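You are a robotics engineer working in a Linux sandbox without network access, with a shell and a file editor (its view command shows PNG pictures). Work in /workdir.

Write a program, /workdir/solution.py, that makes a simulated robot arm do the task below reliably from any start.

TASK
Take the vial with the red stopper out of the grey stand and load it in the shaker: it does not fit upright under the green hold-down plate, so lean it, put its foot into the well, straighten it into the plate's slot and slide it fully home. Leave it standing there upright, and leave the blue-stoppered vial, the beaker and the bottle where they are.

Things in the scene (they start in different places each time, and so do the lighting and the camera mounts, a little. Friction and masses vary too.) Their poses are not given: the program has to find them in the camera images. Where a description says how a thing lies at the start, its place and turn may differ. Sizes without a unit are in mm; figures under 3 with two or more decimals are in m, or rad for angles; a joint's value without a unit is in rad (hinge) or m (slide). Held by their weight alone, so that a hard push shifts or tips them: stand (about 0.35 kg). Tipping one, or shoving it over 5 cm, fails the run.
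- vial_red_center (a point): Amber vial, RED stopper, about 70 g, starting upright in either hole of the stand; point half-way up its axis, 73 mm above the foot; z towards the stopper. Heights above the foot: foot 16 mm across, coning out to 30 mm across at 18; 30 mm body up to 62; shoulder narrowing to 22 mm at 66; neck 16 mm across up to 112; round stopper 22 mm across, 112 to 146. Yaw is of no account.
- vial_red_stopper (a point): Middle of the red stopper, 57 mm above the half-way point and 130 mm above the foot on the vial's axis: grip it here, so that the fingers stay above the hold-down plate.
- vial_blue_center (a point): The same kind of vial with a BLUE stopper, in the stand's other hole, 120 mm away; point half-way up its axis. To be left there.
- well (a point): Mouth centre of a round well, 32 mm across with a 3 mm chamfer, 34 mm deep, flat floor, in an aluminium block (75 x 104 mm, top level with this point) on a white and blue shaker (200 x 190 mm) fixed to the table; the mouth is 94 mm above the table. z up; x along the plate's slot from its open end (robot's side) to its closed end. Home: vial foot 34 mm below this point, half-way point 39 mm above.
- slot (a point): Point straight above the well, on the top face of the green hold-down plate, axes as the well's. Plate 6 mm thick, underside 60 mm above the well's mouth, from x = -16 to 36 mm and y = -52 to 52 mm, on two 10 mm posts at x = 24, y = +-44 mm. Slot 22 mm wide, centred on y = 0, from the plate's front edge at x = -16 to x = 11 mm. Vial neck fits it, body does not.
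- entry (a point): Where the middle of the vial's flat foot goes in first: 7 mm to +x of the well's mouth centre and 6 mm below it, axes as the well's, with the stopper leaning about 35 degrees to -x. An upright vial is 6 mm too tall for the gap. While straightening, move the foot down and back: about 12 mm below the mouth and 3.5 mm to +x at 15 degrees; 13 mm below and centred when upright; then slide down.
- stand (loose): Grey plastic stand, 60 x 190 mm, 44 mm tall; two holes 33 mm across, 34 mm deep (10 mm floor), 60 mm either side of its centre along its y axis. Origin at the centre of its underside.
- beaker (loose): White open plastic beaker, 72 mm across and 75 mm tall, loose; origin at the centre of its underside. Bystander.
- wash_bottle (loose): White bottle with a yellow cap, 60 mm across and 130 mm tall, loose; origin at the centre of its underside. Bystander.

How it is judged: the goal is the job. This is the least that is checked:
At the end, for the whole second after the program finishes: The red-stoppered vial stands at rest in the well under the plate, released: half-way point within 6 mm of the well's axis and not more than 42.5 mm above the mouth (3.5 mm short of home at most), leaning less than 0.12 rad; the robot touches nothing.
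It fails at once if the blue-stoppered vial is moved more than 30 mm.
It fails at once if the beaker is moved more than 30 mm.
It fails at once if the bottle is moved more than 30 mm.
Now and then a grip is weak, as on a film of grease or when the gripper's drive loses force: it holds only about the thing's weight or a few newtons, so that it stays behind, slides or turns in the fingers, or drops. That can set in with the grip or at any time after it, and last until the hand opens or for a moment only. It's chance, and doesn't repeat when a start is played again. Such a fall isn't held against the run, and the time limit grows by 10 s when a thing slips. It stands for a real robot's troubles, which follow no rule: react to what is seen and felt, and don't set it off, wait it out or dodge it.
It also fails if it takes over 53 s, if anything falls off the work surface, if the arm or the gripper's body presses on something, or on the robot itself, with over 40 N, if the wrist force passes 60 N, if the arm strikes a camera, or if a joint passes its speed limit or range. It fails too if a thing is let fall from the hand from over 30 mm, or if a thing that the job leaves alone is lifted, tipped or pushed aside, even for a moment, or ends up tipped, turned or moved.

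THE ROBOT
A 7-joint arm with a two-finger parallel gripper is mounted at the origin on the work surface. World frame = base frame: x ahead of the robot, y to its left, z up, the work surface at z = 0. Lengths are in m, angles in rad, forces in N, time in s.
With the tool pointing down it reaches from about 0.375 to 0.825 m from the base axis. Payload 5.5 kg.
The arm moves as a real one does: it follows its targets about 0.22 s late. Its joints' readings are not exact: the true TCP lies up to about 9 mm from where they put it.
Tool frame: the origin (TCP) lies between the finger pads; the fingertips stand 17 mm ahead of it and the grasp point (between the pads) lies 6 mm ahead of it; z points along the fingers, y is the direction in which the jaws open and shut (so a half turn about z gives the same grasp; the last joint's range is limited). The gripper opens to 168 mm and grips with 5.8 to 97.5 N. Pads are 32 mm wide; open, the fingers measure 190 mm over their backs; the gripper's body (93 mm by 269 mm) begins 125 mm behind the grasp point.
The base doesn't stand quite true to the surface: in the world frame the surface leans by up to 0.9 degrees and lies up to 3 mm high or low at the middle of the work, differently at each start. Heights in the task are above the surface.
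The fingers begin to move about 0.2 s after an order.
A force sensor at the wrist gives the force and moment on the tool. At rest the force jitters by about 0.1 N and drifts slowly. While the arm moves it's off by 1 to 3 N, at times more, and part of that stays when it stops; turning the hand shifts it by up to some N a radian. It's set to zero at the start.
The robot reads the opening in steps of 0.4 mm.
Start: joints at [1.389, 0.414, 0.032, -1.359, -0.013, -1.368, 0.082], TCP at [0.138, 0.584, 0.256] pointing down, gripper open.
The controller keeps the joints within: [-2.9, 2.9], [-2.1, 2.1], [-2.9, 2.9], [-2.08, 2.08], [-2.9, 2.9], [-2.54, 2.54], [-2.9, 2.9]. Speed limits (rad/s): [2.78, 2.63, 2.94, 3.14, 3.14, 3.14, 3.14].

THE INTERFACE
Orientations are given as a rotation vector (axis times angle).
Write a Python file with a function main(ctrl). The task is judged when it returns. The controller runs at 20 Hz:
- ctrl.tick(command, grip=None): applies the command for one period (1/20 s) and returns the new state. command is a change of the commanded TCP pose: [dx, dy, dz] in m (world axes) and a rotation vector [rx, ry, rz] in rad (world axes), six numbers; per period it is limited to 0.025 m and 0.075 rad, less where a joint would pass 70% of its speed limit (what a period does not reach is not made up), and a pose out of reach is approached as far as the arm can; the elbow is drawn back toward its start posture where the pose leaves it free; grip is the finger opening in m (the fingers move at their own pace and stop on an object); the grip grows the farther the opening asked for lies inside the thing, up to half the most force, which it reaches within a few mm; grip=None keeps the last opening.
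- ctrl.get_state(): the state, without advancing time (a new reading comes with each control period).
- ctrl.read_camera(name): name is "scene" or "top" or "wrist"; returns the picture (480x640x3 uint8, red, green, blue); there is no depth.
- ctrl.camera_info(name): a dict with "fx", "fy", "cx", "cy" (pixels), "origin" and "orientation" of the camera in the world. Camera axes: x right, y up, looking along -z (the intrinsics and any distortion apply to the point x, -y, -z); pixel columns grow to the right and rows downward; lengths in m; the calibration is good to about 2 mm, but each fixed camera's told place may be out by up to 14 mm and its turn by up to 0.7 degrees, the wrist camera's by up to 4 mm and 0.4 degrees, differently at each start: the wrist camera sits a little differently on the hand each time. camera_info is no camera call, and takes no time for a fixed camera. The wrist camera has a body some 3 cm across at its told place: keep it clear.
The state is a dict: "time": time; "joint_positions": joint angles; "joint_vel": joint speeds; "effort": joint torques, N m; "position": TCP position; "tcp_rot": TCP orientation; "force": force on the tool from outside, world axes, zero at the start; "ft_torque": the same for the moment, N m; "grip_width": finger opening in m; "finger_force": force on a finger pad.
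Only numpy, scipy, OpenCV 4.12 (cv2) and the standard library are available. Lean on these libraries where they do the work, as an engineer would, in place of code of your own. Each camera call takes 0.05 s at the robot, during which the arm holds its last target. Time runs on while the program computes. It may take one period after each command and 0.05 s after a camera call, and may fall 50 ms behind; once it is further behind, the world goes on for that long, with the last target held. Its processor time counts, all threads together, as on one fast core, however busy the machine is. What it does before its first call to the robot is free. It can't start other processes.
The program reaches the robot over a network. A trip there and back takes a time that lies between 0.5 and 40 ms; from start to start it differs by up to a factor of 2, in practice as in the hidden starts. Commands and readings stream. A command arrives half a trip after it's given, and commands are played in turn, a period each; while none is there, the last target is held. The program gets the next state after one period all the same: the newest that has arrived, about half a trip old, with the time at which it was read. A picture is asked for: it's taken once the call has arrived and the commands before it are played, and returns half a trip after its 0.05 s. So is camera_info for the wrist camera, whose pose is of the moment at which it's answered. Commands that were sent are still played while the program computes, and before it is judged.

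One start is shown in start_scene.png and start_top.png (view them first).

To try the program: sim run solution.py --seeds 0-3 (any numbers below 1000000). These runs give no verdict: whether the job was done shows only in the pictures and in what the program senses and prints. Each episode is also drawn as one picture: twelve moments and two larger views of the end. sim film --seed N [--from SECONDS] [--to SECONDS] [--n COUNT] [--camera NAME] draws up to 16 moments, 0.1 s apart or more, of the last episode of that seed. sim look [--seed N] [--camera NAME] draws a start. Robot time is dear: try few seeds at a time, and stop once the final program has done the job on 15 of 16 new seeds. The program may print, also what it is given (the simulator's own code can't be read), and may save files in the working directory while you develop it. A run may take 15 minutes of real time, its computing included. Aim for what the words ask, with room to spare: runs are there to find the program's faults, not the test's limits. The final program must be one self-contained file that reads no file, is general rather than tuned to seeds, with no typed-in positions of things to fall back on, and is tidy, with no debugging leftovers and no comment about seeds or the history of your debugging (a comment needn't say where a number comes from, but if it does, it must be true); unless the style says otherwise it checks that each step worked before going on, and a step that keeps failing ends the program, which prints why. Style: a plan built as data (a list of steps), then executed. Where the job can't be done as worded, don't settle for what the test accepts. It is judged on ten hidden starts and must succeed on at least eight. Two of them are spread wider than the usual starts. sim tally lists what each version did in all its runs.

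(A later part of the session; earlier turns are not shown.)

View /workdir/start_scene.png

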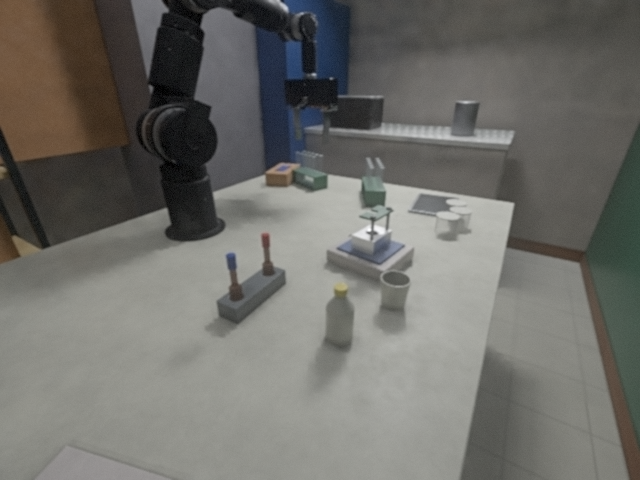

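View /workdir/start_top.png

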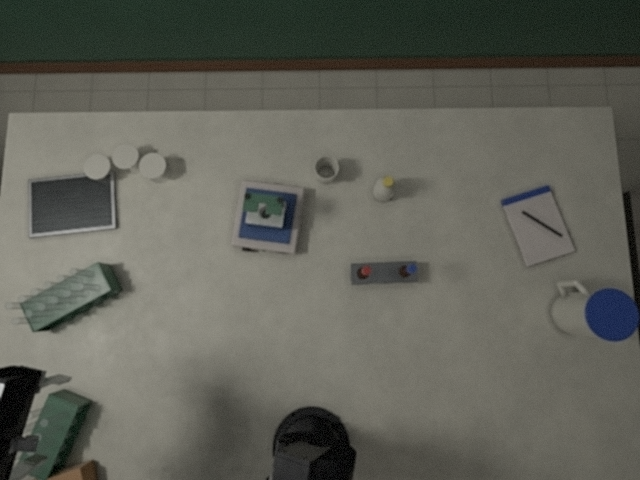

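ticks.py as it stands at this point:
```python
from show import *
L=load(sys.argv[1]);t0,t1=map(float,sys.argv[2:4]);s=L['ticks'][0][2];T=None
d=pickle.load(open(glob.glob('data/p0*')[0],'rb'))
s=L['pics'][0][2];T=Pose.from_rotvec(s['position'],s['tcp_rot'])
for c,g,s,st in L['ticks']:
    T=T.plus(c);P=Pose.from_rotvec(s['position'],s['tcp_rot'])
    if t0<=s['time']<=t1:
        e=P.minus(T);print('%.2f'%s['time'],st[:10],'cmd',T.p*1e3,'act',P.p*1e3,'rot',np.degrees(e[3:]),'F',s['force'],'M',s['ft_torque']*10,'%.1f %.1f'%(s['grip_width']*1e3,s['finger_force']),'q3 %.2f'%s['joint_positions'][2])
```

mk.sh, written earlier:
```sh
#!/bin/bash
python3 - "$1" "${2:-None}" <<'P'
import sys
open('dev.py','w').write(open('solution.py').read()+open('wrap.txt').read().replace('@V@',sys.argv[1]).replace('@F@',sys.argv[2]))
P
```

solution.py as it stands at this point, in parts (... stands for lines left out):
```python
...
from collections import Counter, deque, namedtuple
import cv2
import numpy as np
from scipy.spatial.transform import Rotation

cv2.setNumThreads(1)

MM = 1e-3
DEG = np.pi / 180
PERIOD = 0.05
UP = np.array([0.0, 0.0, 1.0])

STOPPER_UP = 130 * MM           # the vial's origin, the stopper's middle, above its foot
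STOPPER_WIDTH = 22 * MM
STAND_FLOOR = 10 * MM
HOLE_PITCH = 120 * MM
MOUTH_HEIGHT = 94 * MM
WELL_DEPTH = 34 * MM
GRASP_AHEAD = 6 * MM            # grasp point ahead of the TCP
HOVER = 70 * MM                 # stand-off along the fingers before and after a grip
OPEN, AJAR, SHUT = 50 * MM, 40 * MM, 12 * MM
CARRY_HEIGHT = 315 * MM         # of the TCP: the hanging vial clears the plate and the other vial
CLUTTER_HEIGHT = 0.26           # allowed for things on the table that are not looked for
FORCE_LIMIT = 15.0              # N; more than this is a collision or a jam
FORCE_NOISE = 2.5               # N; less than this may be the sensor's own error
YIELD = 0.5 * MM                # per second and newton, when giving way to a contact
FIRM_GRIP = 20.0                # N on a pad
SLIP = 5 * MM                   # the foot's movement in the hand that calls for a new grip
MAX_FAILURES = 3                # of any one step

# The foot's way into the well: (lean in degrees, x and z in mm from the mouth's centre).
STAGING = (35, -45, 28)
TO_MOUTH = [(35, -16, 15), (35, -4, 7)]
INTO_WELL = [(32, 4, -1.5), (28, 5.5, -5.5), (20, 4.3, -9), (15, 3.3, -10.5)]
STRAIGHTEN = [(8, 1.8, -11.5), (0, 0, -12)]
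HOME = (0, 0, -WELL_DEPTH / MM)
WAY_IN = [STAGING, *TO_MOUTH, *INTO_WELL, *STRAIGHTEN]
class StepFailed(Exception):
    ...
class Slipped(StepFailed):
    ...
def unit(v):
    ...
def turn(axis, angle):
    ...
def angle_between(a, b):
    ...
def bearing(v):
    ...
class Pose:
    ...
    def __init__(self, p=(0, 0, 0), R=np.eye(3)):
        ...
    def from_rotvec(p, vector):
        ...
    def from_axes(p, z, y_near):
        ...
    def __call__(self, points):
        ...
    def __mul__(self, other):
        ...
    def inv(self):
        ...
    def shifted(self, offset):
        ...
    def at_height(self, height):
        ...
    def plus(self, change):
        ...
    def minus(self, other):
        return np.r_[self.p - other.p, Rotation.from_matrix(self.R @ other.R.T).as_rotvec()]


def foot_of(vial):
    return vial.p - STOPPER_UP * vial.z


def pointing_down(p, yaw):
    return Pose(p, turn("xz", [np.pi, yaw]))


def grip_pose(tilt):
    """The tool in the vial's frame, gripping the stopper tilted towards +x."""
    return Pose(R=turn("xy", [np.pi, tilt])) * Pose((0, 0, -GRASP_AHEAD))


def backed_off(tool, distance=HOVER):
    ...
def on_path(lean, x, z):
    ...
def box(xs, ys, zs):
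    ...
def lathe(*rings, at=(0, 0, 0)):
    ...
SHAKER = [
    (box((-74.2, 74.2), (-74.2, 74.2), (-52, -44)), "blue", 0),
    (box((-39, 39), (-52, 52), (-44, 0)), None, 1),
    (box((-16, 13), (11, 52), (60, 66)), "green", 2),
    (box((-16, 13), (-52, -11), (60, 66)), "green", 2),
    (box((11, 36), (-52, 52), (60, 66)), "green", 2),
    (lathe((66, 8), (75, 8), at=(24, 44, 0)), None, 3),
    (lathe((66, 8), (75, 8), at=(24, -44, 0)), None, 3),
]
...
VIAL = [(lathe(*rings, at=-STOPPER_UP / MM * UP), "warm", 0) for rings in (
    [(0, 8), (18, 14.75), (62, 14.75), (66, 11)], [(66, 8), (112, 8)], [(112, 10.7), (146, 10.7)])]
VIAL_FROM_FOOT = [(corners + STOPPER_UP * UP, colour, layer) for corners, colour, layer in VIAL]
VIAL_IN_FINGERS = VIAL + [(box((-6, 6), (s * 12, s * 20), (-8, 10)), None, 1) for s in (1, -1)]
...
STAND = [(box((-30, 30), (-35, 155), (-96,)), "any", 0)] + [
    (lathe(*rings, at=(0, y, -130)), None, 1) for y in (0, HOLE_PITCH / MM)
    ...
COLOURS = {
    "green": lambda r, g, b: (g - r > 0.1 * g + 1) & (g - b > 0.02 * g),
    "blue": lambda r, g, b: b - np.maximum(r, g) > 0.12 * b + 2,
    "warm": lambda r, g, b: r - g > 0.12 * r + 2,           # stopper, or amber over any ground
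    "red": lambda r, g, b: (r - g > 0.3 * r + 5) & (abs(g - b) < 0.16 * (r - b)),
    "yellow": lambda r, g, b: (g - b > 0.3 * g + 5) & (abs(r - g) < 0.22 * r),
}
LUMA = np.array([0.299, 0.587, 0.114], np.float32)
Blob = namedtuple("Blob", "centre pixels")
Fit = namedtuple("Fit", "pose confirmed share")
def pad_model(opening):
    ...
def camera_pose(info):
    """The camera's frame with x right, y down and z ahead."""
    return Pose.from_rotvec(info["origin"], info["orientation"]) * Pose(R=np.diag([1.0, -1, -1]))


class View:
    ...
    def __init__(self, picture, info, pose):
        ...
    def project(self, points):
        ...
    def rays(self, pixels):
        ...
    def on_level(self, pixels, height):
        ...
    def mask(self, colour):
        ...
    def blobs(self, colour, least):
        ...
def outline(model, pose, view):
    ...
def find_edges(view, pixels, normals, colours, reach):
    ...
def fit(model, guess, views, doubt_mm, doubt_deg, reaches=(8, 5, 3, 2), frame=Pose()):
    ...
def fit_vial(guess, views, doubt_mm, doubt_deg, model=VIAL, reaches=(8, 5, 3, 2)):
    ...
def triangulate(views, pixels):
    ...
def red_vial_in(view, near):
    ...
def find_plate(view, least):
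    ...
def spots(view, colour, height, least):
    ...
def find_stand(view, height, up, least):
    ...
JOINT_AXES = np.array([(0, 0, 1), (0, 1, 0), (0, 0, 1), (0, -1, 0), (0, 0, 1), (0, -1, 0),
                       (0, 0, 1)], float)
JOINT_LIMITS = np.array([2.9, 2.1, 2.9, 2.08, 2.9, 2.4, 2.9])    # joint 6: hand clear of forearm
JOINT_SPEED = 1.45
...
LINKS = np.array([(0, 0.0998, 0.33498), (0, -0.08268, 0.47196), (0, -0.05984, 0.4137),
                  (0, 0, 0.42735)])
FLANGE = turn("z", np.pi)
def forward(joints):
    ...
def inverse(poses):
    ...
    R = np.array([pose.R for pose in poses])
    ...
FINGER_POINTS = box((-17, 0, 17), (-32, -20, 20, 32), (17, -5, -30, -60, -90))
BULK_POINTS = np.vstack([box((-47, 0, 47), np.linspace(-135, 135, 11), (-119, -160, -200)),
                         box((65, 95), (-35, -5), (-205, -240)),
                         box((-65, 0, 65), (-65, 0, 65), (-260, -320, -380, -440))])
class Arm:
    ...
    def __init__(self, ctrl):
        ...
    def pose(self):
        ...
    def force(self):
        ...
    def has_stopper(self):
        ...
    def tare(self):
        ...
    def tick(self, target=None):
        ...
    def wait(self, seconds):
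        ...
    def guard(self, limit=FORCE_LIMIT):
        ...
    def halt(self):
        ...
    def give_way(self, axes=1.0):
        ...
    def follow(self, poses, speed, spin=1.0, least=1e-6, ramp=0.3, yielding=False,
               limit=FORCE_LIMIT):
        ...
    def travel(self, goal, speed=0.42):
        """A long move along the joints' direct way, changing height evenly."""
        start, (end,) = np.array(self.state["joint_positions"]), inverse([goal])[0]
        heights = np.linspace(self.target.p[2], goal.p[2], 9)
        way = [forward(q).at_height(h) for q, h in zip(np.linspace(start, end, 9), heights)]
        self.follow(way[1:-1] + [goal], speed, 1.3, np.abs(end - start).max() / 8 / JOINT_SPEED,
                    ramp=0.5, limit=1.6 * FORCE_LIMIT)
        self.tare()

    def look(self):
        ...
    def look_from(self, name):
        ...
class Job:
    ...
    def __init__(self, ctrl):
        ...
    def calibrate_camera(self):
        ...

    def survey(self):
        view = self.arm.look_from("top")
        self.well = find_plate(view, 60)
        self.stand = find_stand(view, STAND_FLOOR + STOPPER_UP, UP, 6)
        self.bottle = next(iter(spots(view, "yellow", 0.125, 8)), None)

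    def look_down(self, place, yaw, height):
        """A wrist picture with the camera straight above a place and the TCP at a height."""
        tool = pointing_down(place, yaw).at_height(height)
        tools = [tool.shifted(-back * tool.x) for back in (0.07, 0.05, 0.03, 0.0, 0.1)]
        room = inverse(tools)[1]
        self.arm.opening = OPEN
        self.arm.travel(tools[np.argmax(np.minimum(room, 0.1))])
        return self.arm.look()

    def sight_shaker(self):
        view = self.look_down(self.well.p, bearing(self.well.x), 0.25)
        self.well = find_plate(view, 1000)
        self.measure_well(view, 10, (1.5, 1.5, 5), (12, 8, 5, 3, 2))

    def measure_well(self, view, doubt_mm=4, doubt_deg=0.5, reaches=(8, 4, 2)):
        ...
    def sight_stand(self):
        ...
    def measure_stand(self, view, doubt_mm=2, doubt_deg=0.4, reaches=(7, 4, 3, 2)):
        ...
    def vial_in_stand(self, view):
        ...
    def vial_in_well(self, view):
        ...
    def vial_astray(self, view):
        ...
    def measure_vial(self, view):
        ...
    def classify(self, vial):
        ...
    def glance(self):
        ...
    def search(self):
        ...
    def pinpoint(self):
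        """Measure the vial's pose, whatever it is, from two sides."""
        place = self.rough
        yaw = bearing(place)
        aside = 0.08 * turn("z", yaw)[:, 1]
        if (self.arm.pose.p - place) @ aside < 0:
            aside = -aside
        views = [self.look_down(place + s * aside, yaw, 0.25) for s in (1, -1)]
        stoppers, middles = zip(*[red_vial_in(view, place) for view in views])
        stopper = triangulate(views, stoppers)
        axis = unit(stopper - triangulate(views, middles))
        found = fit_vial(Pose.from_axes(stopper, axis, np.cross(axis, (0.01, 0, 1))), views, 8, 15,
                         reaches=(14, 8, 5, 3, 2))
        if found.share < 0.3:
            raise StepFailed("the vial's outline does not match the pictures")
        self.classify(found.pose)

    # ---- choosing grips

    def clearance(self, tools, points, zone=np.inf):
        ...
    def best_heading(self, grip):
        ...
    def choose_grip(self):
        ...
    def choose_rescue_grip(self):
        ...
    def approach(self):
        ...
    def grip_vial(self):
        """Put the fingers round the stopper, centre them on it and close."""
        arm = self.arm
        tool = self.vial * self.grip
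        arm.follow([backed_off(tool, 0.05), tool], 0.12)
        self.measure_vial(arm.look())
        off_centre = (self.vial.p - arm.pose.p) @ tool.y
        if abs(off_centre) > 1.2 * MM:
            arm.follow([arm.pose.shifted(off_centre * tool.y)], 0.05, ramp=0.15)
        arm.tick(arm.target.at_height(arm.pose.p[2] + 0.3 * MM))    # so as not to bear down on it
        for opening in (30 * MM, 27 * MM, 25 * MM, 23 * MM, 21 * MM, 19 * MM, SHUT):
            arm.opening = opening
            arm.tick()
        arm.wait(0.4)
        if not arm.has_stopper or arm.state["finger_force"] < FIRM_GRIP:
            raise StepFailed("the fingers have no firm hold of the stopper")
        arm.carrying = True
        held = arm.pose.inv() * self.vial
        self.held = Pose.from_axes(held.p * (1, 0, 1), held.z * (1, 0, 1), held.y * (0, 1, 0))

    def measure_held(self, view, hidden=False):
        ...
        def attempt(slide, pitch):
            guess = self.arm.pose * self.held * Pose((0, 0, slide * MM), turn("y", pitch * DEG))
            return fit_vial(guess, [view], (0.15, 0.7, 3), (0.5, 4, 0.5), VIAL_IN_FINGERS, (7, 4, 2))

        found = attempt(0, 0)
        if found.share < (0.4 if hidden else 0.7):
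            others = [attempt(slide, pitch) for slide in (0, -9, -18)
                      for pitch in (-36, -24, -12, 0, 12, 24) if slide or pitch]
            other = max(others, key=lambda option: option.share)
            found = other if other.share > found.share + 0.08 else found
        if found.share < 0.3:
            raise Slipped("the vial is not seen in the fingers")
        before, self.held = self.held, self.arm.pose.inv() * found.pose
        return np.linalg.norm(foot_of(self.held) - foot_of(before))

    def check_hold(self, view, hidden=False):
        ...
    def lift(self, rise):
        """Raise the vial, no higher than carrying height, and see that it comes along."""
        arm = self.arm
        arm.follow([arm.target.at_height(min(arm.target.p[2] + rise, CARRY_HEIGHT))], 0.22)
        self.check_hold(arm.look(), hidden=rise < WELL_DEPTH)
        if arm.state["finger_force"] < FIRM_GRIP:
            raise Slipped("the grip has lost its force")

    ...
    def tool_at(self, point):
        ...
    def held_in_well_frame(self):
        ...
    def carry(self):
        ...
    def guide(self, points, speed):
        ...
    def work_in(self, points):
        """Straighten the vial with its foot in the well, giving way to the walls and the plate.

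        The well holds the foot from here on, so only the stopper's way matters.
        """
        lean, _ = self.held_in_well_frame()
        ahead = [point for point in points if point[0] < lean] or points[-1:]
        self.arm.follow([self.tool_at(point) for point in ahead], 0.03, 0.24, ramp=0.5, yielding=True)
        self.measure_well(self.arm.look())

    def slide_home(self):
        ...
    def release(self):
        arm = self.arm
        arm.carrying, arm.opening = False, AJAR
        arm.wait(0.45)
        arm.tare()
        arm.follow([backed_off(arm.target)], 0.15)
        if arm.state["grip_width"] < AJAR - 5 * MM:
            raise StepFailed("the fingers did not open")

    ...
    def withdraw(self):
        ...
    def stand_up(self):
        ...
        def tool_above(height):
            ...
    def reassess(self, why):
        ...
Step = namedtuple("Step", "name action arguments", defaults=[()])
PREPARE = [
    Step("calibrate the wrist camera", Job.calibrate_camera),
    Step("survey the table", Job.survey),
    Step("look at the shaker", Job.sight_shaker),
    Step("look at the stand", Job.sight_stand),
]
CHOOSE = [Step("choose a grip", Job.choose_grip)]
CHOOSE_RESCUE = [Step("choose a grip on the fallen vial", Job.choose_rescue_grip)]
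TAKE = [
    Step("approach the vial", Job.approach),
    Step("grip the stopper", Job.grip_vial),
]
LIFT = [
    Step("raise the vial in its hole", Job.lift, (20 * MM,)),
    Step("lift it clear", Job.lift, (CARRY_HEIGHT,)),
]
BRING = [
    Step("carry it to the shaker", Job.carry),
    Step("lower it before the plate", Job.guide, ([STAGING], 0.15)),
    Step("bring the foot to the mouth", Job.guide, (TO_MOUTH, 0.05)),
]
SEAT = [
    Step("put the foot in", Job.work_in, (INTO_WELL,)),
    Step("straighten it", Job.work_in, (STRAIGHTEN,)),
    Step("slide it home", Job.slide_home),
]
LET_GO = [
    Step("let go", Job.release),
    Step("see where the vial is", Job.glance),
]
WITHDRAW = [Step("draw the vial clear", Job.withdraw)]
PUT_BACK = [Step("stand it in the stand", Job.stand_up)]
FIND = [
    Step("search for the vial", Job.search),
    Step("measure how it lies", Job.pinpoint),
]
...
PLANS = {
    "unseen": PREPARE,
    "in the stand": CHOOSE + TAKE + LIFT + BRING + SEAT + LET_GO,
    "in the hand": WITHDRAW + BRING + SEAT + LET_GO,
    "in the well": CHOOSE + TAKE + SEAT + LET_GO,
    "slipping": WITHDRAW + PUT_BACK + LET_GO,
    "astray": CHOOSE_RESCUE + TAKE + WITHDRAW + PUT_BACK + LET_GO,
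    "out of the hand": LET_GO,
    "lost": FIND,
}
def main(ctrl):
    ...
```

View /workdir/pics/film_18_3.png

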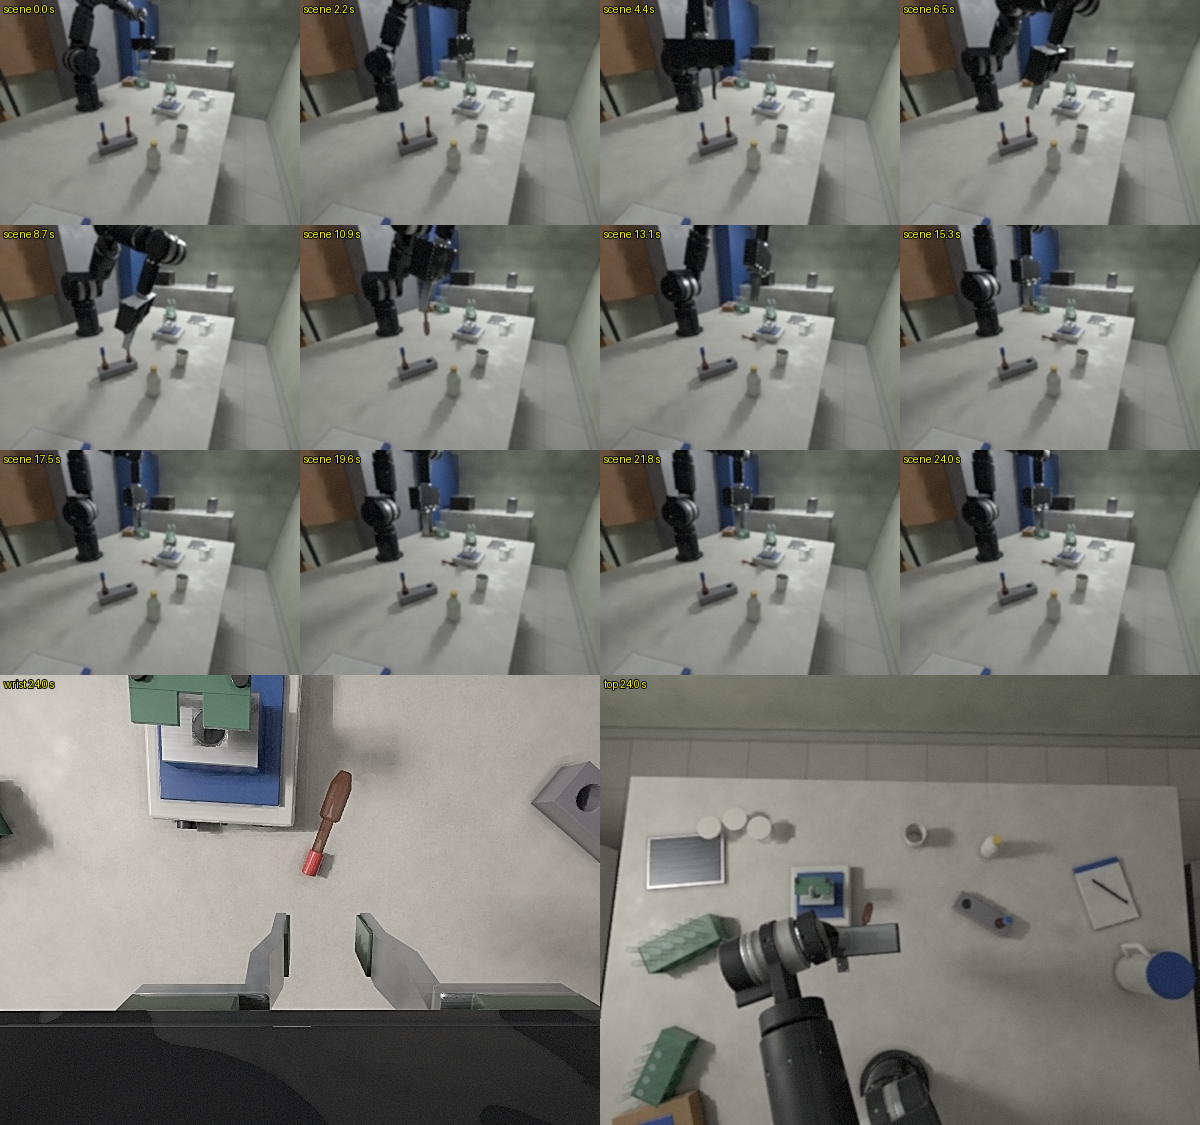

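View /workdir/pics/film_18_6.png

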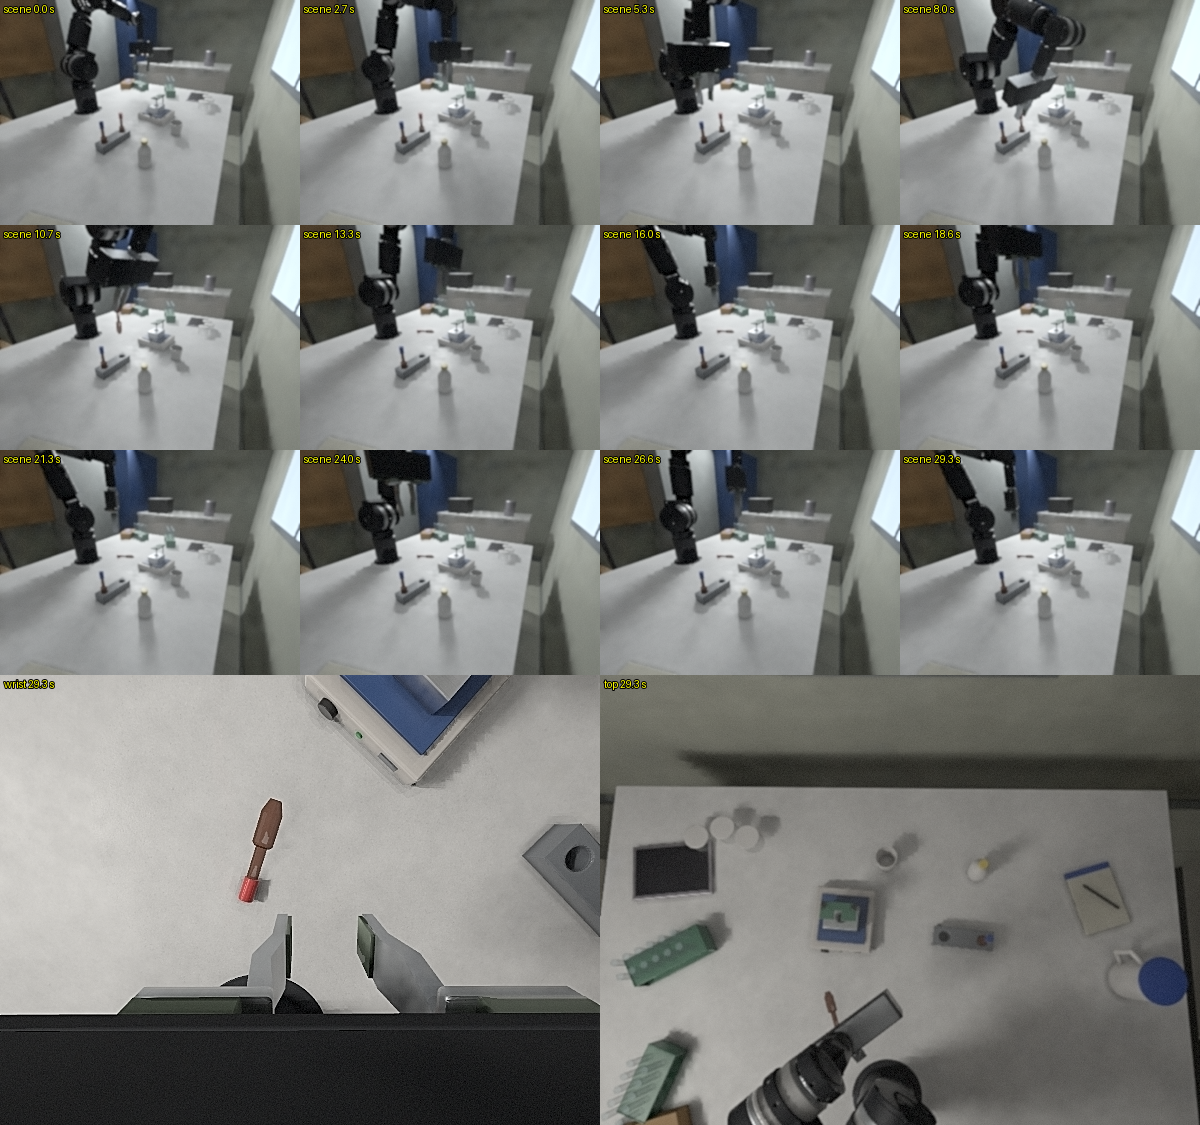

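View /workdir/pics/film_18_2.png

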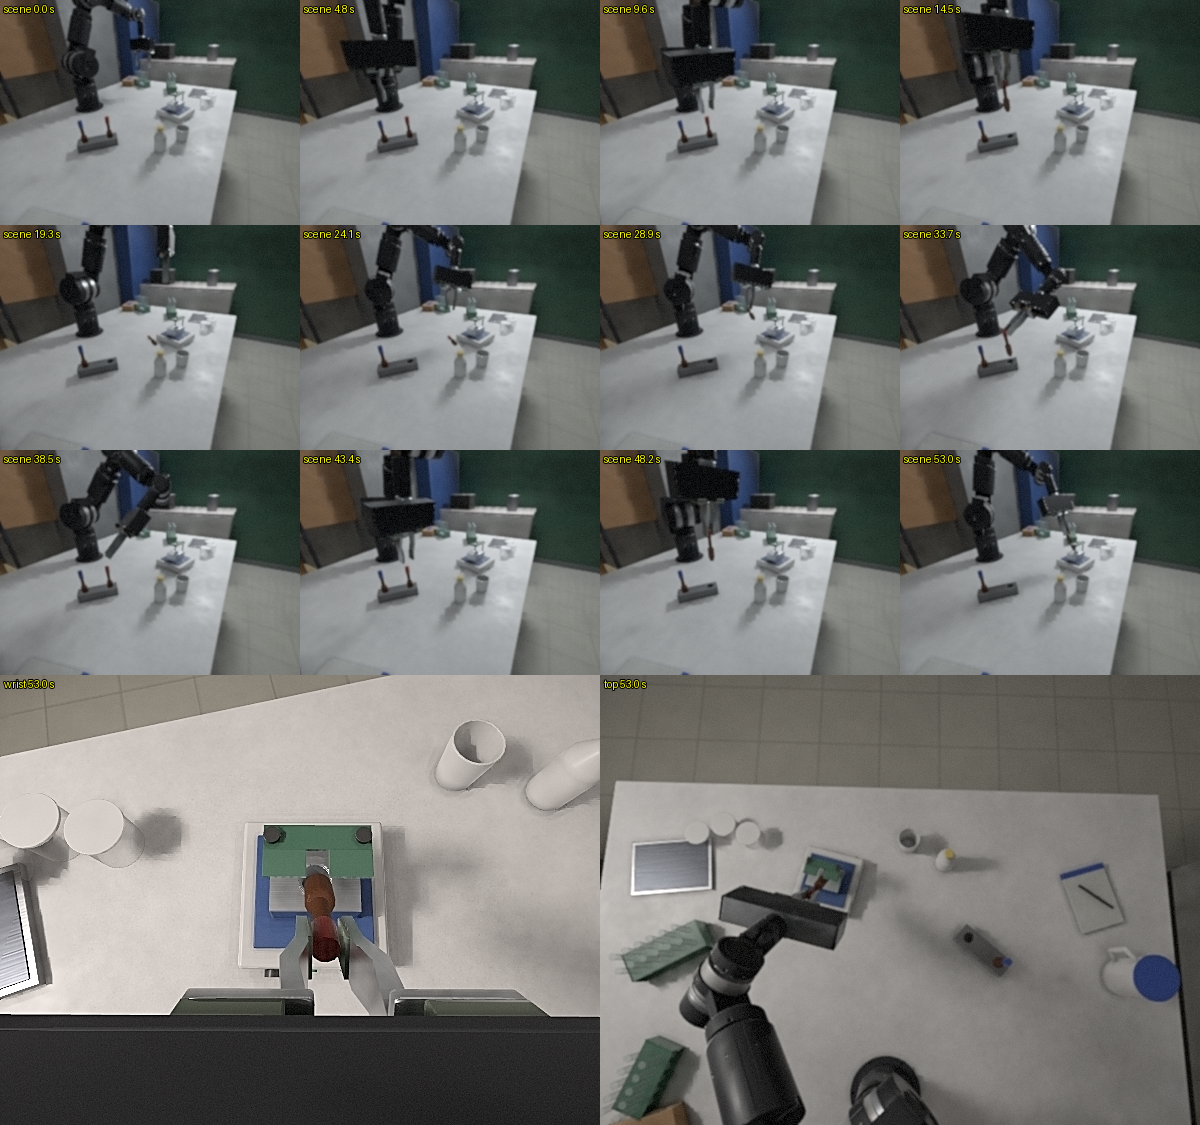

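```bash
cd /workdir; python3 - <<'E'
s=open('solution.py').read()
def rep(a,b):
    global s
    assert s.count(a)==1,(a,s.count(a)); s=s.replace(a,b)
a=s.index("    def look_down(");b=s.index("    def sight_shaker(")
s=s[:a]+'''    def look_down(self, place, yaw, height):
        """A wrist picture of a place, from as nearly straight above as the arm can reach."""
        ground = Pose(place, turn("z", yaw)).at_height(0.05)
        tools = [ground * Pose(R=turn("y", tilt * DEG)) * Pose((-back, 0, height - 0.05), DOWN)
                 for tilt in (0, 10, -10, 20, 30) for back in (0.07, 0.04, 0.02)]
        self.arm.opening = OPEN
        self.arm.travel(tools[np.argmax(np.minimum(inverse(tools)[1], 0.1))])
        return self.arm.look()

'''+s[b:]
rep('''def pointing_down(p, yaw):
    return Pose(p, turn("xz", [np.pi, yaw]))


''','')
rep("UP = np.array([0.0, 0.0, 1.0])\n","UP = np.array([0.0, 0.0, 1.0])\nDOWN = np.diag([1.0, -1.0, -1.0])       # a half turn about x\n")
rep("Pose(R=np.diag([1.0, -1, -1]))","Pose(R=DOWN)")
rep('Pose(R=turn("xy", [np.pi, tilt]))','Pose(R=turn("y", tilt) @ DOWN)')
rep('''        for opening in (30 * MM, 27 * MM, 25 * MM, 23 * MM, 21 * MM, 19 * MM, SHUT):
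            arm.opening = opening
            arm.tick()
        arm.wait(0.4)
''','''        for opening in np.r_[np.linspace(29, 19, 6) * MM, [SHUT] * 9]:
            arm.opening = opening
            arm.tick(arm.target.shifted(arm.give_way(UP)))
''')
rep('''        arm.follow([arm.target.at_height(min(arm.target.p[2] + rise, CARRY_HEIGHT))], 0.22)
''','''        arm.follow([arm.target.at_height(min(arm.target.p[2] + rise, CARRY_HEIGHT))], 0.22,
                   limit=FORCE_LIMIT_IN_FREE)
''')
rep("limit=1.6 * FORCE_LIMIT","limit=FORCE_LIMIT_IN_FREE")
rep("FORCE_NOISE =","FORCE_LIMIT_IN_FREE = 25.0      # N; for quick moves, in which the sensor reads less true\nFORCE_NOISE =")
s=s.replace("FORCE_LIMIT_IN_FREE = 25.0      #","QUICK_FORCE_LIMIT = 25.0        #").replace("FORCE_LIMIT_IN_FREE","QUICK_FORCE_LIMIT")
rep("MAX_FAILURES = 3","MAX_FAILURES = 4")
rep('''        arm.follow([backed_off(arm.target)], 0.15)
''','''        if arm.target.p[2] < CARRY_HEIGHT - HOVER:
            arm.follow([backed_off(arm.target)], 0.18)
''')
rep('''not arm.has_stopper or arm.state["finger_force"] < FIRM_GRIP:
            raise StepFailed("the fingers have no firm hold of the stopper")''','''not arm.has_stopper:
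            raise StepFailed("the fingers did not close on the stopper")
        if arm.state["finger_force"] < FIRM_GRIP:
            raise StepFailed(f"the grip is weak ({arm.state['finger_force']:.1f} N)")''')
open('solution.py','w').write(s)
w=open('wrap.txt').read()
w=w.replace("    except Exception: print(traceback.format_exc())","    except BaseException: print(traceback.format_exc()[-600:])")
open('wrap.txt','w').write(w)
E
./mk.sh 1 "_F(('put the foot',1.3,27,.6))"; sim run dev.py --seeds 10 | tail -n +12; ./mk.sh 1 "_F(('carry',0.5,22.15,99))"; sim run dev.py --seeds 11| tail -n +8;  ./mk.sh 1 "_F(('straighten',0.0,27,.6))"; sim run dev.py --seeds 12| tail -n +12
```

```text
    13.2 lower it before the plate    Fmax [ 0.6 -0.3  2.1] give [0. 0. 0.] foot [-45.    0.9  28.1] shares held 0.81 shaker 0.77
    14.5 bring the foot to the mouth  Fmax [-0.7 -0.8  0.8] give [0. 0. 0.] foot [-2.6 -2.   6.8] shares held 0.77 shaker 0.68
    16.1 put the foot in              Fmax [ 4.7 -0.6  0.6] give [0. 0. 0.] foot [ 3.8  1.1 -6.4] shares 
    'put the foot in' failed: the vial has left the fingers
    18.1 let go                       Fmax [ 0.7  0.7 -2.3] shares 
    done: the vial stands home in the well
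    end 19.6 data/r_67b21b.pkl
seed 10 drawn, picture: /workdir/pics/film_19_10.png
1 run
    7.3 grip the stopper             Fmax [-0.6 -1.3  1.4] give [0. 0. 0.] foot [ 188.9 -373.5  -84.1] shares stand 0.88 vial 0.73
    10.0 raise the vial in its hole   Fmax [ 0.3 -1.4 -1.6] give [0. 0. 0.] foot [ 190.  -372.4  -64.2] shares held 0.76
    10.6 lift it clear                Fmax [ 0.7  0.2 -3. ] give [0. 0. 0.] foot [ 188.1 -373.9   86.2] shares held 0.84
    12.0 carry it to the shaker       Fmax [-2.3 -4.7  0.3] give [0. 0. 0.] foot [-46.4  -2.2 111.6] shares held 0.00
    'carry it to the shaker' failed: the vial is not seen in the fingers
    14.8 draw the vial clear          Fmax [ 0.5 -0.  -0.1] give [0. 0. 0.] foot [-45.4  -0.5 111.9] shares 
    'stand it in the stand' failed: the vial is not seen in the fingers
    15.5 draw the vial clear          Fmax [ 0.2 -0.4  0.2] give [0. 0. 0.] foot [-45.4  -0.6 111.9] shares 
    'stand it in the stand' failed: the vial is not seen in the fingers
    16.2 draw the vial clear          Fmax [ 0.3 -0.3 -0.3] give [0. 0. 0.] foot [-45.4  -0.6 111.9] shares 
    'stand it in the stand' failed: the vial is not seen in the fingers
    16.9 draw the vial clear          Fmax [ 0.3 -0.3 -0.4] give [0. 0. 0.] foot [-45.3  -0.6 111.9] shares 
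    'stand it in the stand' failed: the vial is not seen in the fingers
    giving up: 'stand it in the stand' keeps failing
    end 17.6 data/r_dd266b.pkl
seed 11 drawn, picture: /workdir/pics/film_20_11.png
1 run
    13.5 lower it before the plate    Fmax [ 0.8 -0.   2.9] give [0. 0. 0.] foot [-45.8   2.2  30. ] shares held 0.76 shaker 0.80
    14.8 bring the foot to the mouth  Fmax [-1.   0.1 -0.6] give [0. 0. 0.] foot [-1.9 -2.   7.7] shares held 0.77 shaker 0.72
    16.5 put the foot in              Fmax [-1.3 -0.4 -0.8] give [0. 0. 0.] foot [  4.7  -2.3 -12. ] shares shaker 0.81
    19.0 straighten it                Fmax [-0.9 -1.7 -1.1] give [0. 0. 0.] foot [  2.3  -1.8 -13.7] shares 
    'straighten it' failed: the vial has left the fingers
    19.8 let go                       Fmax [-0.2 -0.1 -2.2] shares 
    done: the vial stands home in the well
    end 21.3 data/r_2499ac.pkl
seed 12 drawn, picture: /workdir/pics/film_21_12.png
1 run
```

View /workdir/pics/film_19_10.png

View /workdir/pics/film_20_11.png

```bash
cd /workdir; python3 ticks.py dd266b 12.4 13.6 | cut -c1-170|awk 'NR%3==0'
```

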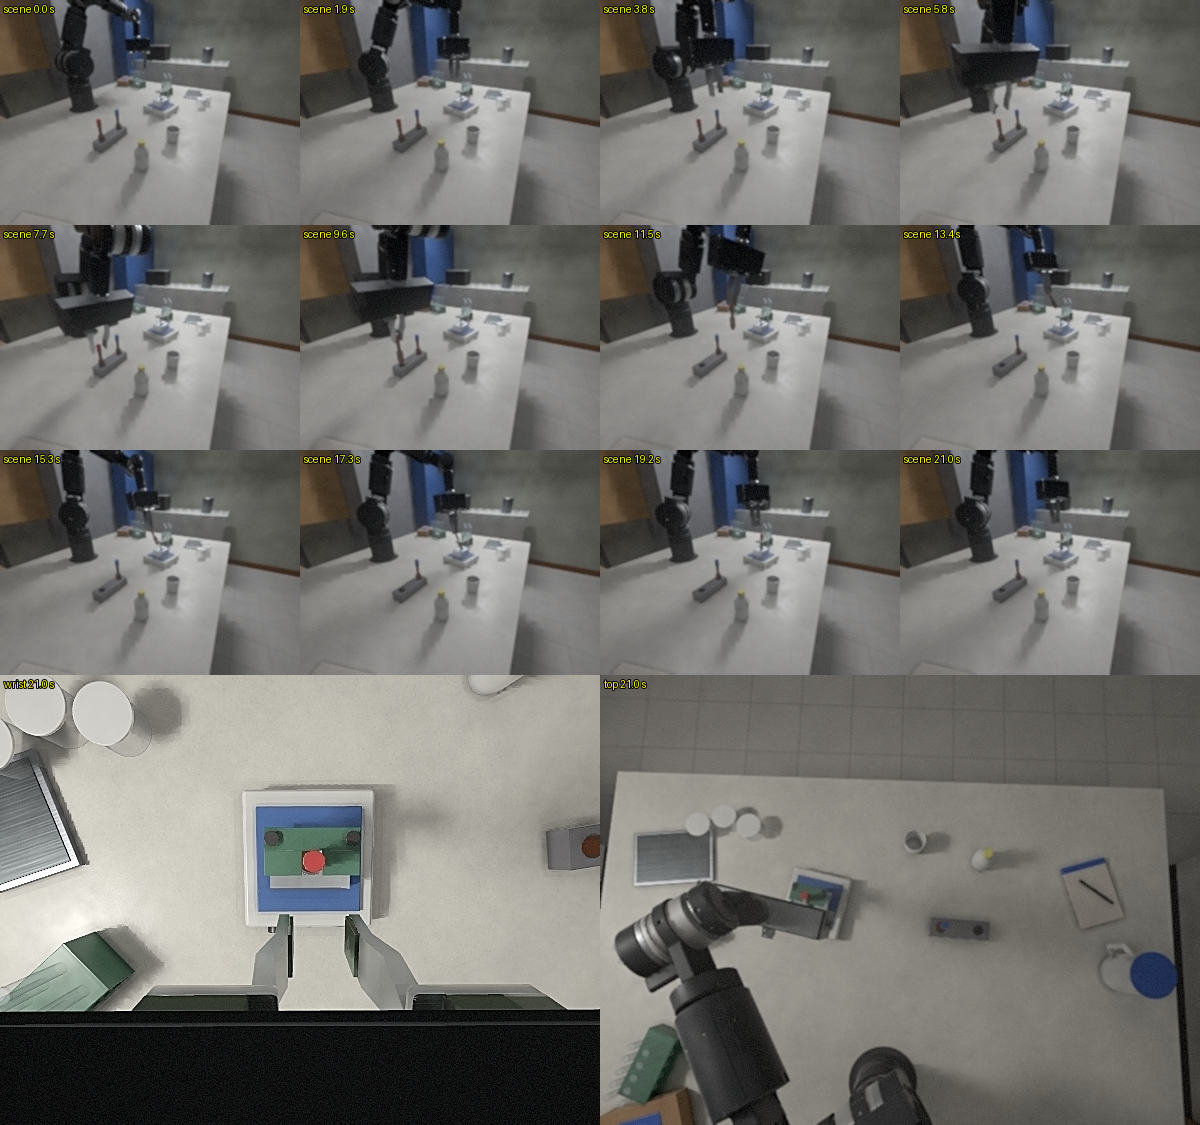

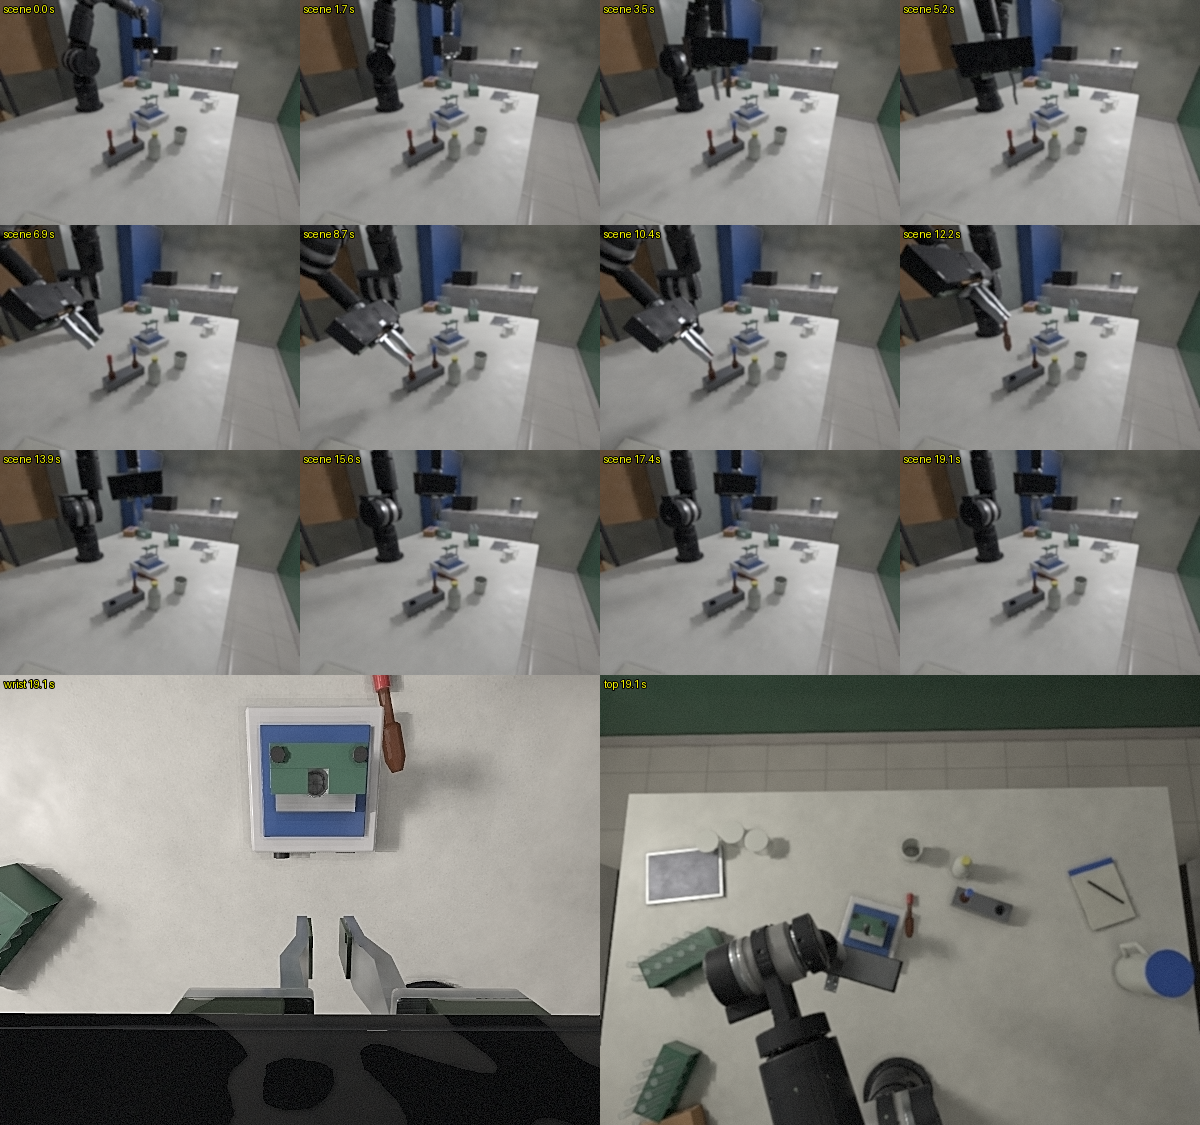

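```text
12.53 carry it t cmd [ 565.1 -235.9  315. ] act [ 560.6 -297.7  316. ] rot [  3.7  -1.1 -10.7] F [-3.1 -3.5  0.7] M [-8.2 12.8 -1.2] 21.2 48.7 q3 0.13
12.68 carry it t cmd [ 560.  -185.8  315. ] act [ 564.3 -252.3  316.2] rot [  4.5  -0.9 -12.9] F [ 0.3 -0.6 -1. ] M [-7.6 10.5 -0.5] 21.2 48.7 q3 0.16
12.83 carry it t cmd [ 552.4 -137.2  315. ] act [ 563.1 -203.3  316.8] rot [  4.7  -0.7 -13.8] F [0.3 1.2 0.1] M [-7.4  8.3 -0.4] 22.3 0.0 q3 0.19
12.98 carry it t cmd [540.  -91.7 315. ] act [ 557.1 -154.3  316.9] rot [  4.7  -0.5 -14.3] F [ 0.3 -0.2  1.5] M [-7.3  6.6 -0.2] 22.3 0.0 q3 0.23
13.13 carry it t cmd [523.8 -51.2 315. ] act [ 546.2 -108.   316.9] rot [  4.6  -0.2 -14.5] F [-1.5 -0.4  1.3] M [-7.4  5.2 -0.3] 22.3 0.0 q3 0.26
13.28 carry it t cmd [505.9 -13.6 315. ] act [531.6 -65.4 316.9] rot [  4.4  -0.1 -14.6] F [-0.8  0.4  0.7] M [-7.1  3.8 -0.1] 22.3 0.0 q3 0.29
13.43 carry it t cmd [485.2  17.9 315. ] act [514.2 -26.9 316.8] rot [  4.2   0.1 -14.7] F [ 1.5  1.5 -0.3] M [-6.5  2.4 -0.1] 22.3 0.0 q3 0.32
13.58 carry it t cmd [463.9  45.8 315. ] act [494.5   7.  316.8] rot [  4.1   0.2 -14.7] F [0.1 0.4 1.2] M [-6.   1.3 -0.1] 22.3 0.0 q3 0.34
```

```bash
cd /workdir; python3 - <<'E'
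s=open('solution.py').read()
def rep(a,b):
    global s
    assert s.count(a)==1,(a,s.count(a)); s=s.replace(a,b)
rep('''        if found.share < 0.3:
            raise Slipped("the vial is not seen in the fingers")
''','''        if found.share < 0.3:
            pads = view.project(self.arm.pose((0, 0, GRASP_AHEAD)))
            self.arm.carrying = any(np.linalg.norm(blob.centre - pads) < 50
                                    for blob in view.blobs("red", 400))
            raise Slipped("the vial is not seen as it was gripped")
''')
rep('''        ahead = [point for point in points if point[0] < lean] or points[-1:]
        self.arm.follow([self.tool_at(point) for point in ahead], 0.03, 0.24, ramp=0.5, yielding=True)
        self.measure_well(self.arm.look())
''','''        ahead = [self.tool_at(point) for point in points if point[0] < lean - 1]
        if ahead:
            self.arm.follow(ahead, 0.03, 0.24, ramp=0.5, yielding=True)
            self.measure_well(self.arm.look())
''')
open('solution.py','w').write(s)
E
./mk.sh 1 "_F(('carry',0.5,22.15,99))"; sim run dev.py --seeds 11| tail -n +8; ./mk.sh 1 "_F(('carry',0.3,21.85,99))"; sim run dev.py --seeds 13| tail -n +8
```

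```text
    7.3 grip the stopper             Fmax [-0.8  0.2  1.6] give [0. 0. 0.] foot [ 189.2 -373.4  -84.3] shares stand 0.87 vial 0.71
    10.1 raise the vial in its hole   Fmax [ 0.4 -1.4 -1.4] give [0. 0. 0.] foot [ 190.1 -372.4  -64.5] shares held 0.76
    10.7 lift it clear                Fmax [-0.7 -0.1 -3. ] give [0. 0. 0.] foot [ 188.3 -373.5   85.9] shares held 0.83
    12.1 carry it to the shaker       Fmax [-0.9 -4.8 -0.6] shares held 0.00
    'carry it to the shaker' failed: the vial is not seen as it was gripped
    14.9 let go                       Fmax [0.  0.3 0.2] shares 
    15.5 measure how it lies          Fmax [-1.3  3.3  0.5] shares vial 0.82
    'choose a grip on the fallen vial' failed: the fallen vial lies where no safe grip reaches it
    18.4 measure how it lies          Fmax [-0.5 -3.1 -1.2] shares vial 0.83
    'choose a grip on the fallen vial' failed: the fallen vial lies where no safe grip reaches it
    20.9 measure how it lies          Fmax [-1.2 -2.6 -2. ] shares vial 0.86
    'choose a grip on the fallen vial' failed: the fallen vial lies where no safe grip reaches it
    23.2 measure how it lies          Fmax [-1.4 -3.1 -0. ] shares vial 0.82
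    'choose a grip on the fallen vial' failed: the fallen vial lies where no safe grip reaches it
    giving up: 'choose a grip on the fallen vial' keeps failing
    end 25.5 data/r_2d15cd.pkl
seed 11 drawn, picture: /workdir/pics/film_22_11.png
1 run
    6.4 grip the stopper             Fmax [ 0.8 -1.6  0. ] give [0. 0. 0.] foot [  38.7 -607.9  -86.5] shares stand 0.92 vial 0.80
    8.6 raise the vial in its hole   Fmax [-1.3  0.2 -2.8] give [0. 0. 0.] foot [  40.4 -607.8  -66.1] shares held 0.82
    9.2 lift it clear                Fmax [ 0.   0.3 -2.9] give [0. 0. 0.] foot [  37.7 -608.5   83.5] shares held 0.72
    10.5 carry it to the shaker       Fmax [4.5 0.  1.1] give [0. 0. 0.] foot [-103.2    0.5   89.6] shares held 0.55
    'carry it to the shaker' failed: the vial's foot has moved 60 mm in the hand
    13.2 draw the vial clear          Fmax [ 0.7 -0.9 -0. ] give [0. 0. 0.] foot [-104.1   -0.7   88.8] shares 
    13.9 stand it in the stand        Fmax [1.2 2.1 1.8] give [0. 0. 0.] foot [  39.6 -605.3  -76. ] shares held 0.74 stand 0.78
    21.2 let go                       Fmax [ 0.7  0.6 -1.9] shares 
    22.6 approach the vial            Fmax [-2.  -0.4  0. ] shares stand 0.85 vial 0.67
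    24.2 grip the stopper             Fmax [-0.9 -1.5  8.3] give [0. 0. 0.] foot [  37.8 -606.2  -86.7] shares stand 0.92 vial 0.75
    26.4 raise the vial in its hole   Fmax [-0.9 -1.1  3.9] give [0. 0. 0.] foot [  39.9 -606.9  -67.2] shares held 0.78
    27.0 lift it clear                Fmax [-0.4  0.1 -2.3] give [0. 0. 0.] foot [  37.4 -607.6   82.6] shares held 0.69
    28.3 carry it to the shaker       Fmax [ 0.8 -4.  -1.4] give [0. 0. 0.] foot [-45.7   2.3 105.7] shares held 0.82 shaker 0.64
    31.1 lower it before the plate    Fmax [-1.6 -1.3 -1.1] give [0. 0. 0.] foot [-44.9   0.3  30.6] shares held 0.79 shaker 0.74
    32.5 bring the foot to the mouth  Fmax [-0.9 -0.4 -0.6] give [0. 0. 0.] foot [-1.5 -2.8  7. ] shares held 0.71 shaker 0.74
    34.1 put the foot in              Fmax [-1.4  0.2 -0.2] give [0. 0. 0.] foot [  3.   -2.3 -10.6] shares shaker 0.83
    36.6 straighten it                Fmax [ 1.5 -0.4 -0.4] give [0. 0. 0.] foot [ -1.1   0.5 -13.9] shares shaker 0.70
    38.5 slide it home                Fmax [ 0.8 -0.6 10.5] give [0. 0. 0.] foot [  0.4   0.2 -37.8] shares 
    42.5 let go                       Fmax [-0.7 -0.7 10.8] shares 
    done: the vial stands home in the well
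    end 43.9 data/r_82935e.pkl
seed 13 drawn, picture: /workdir/pics/film_23_13.png
1 run
```

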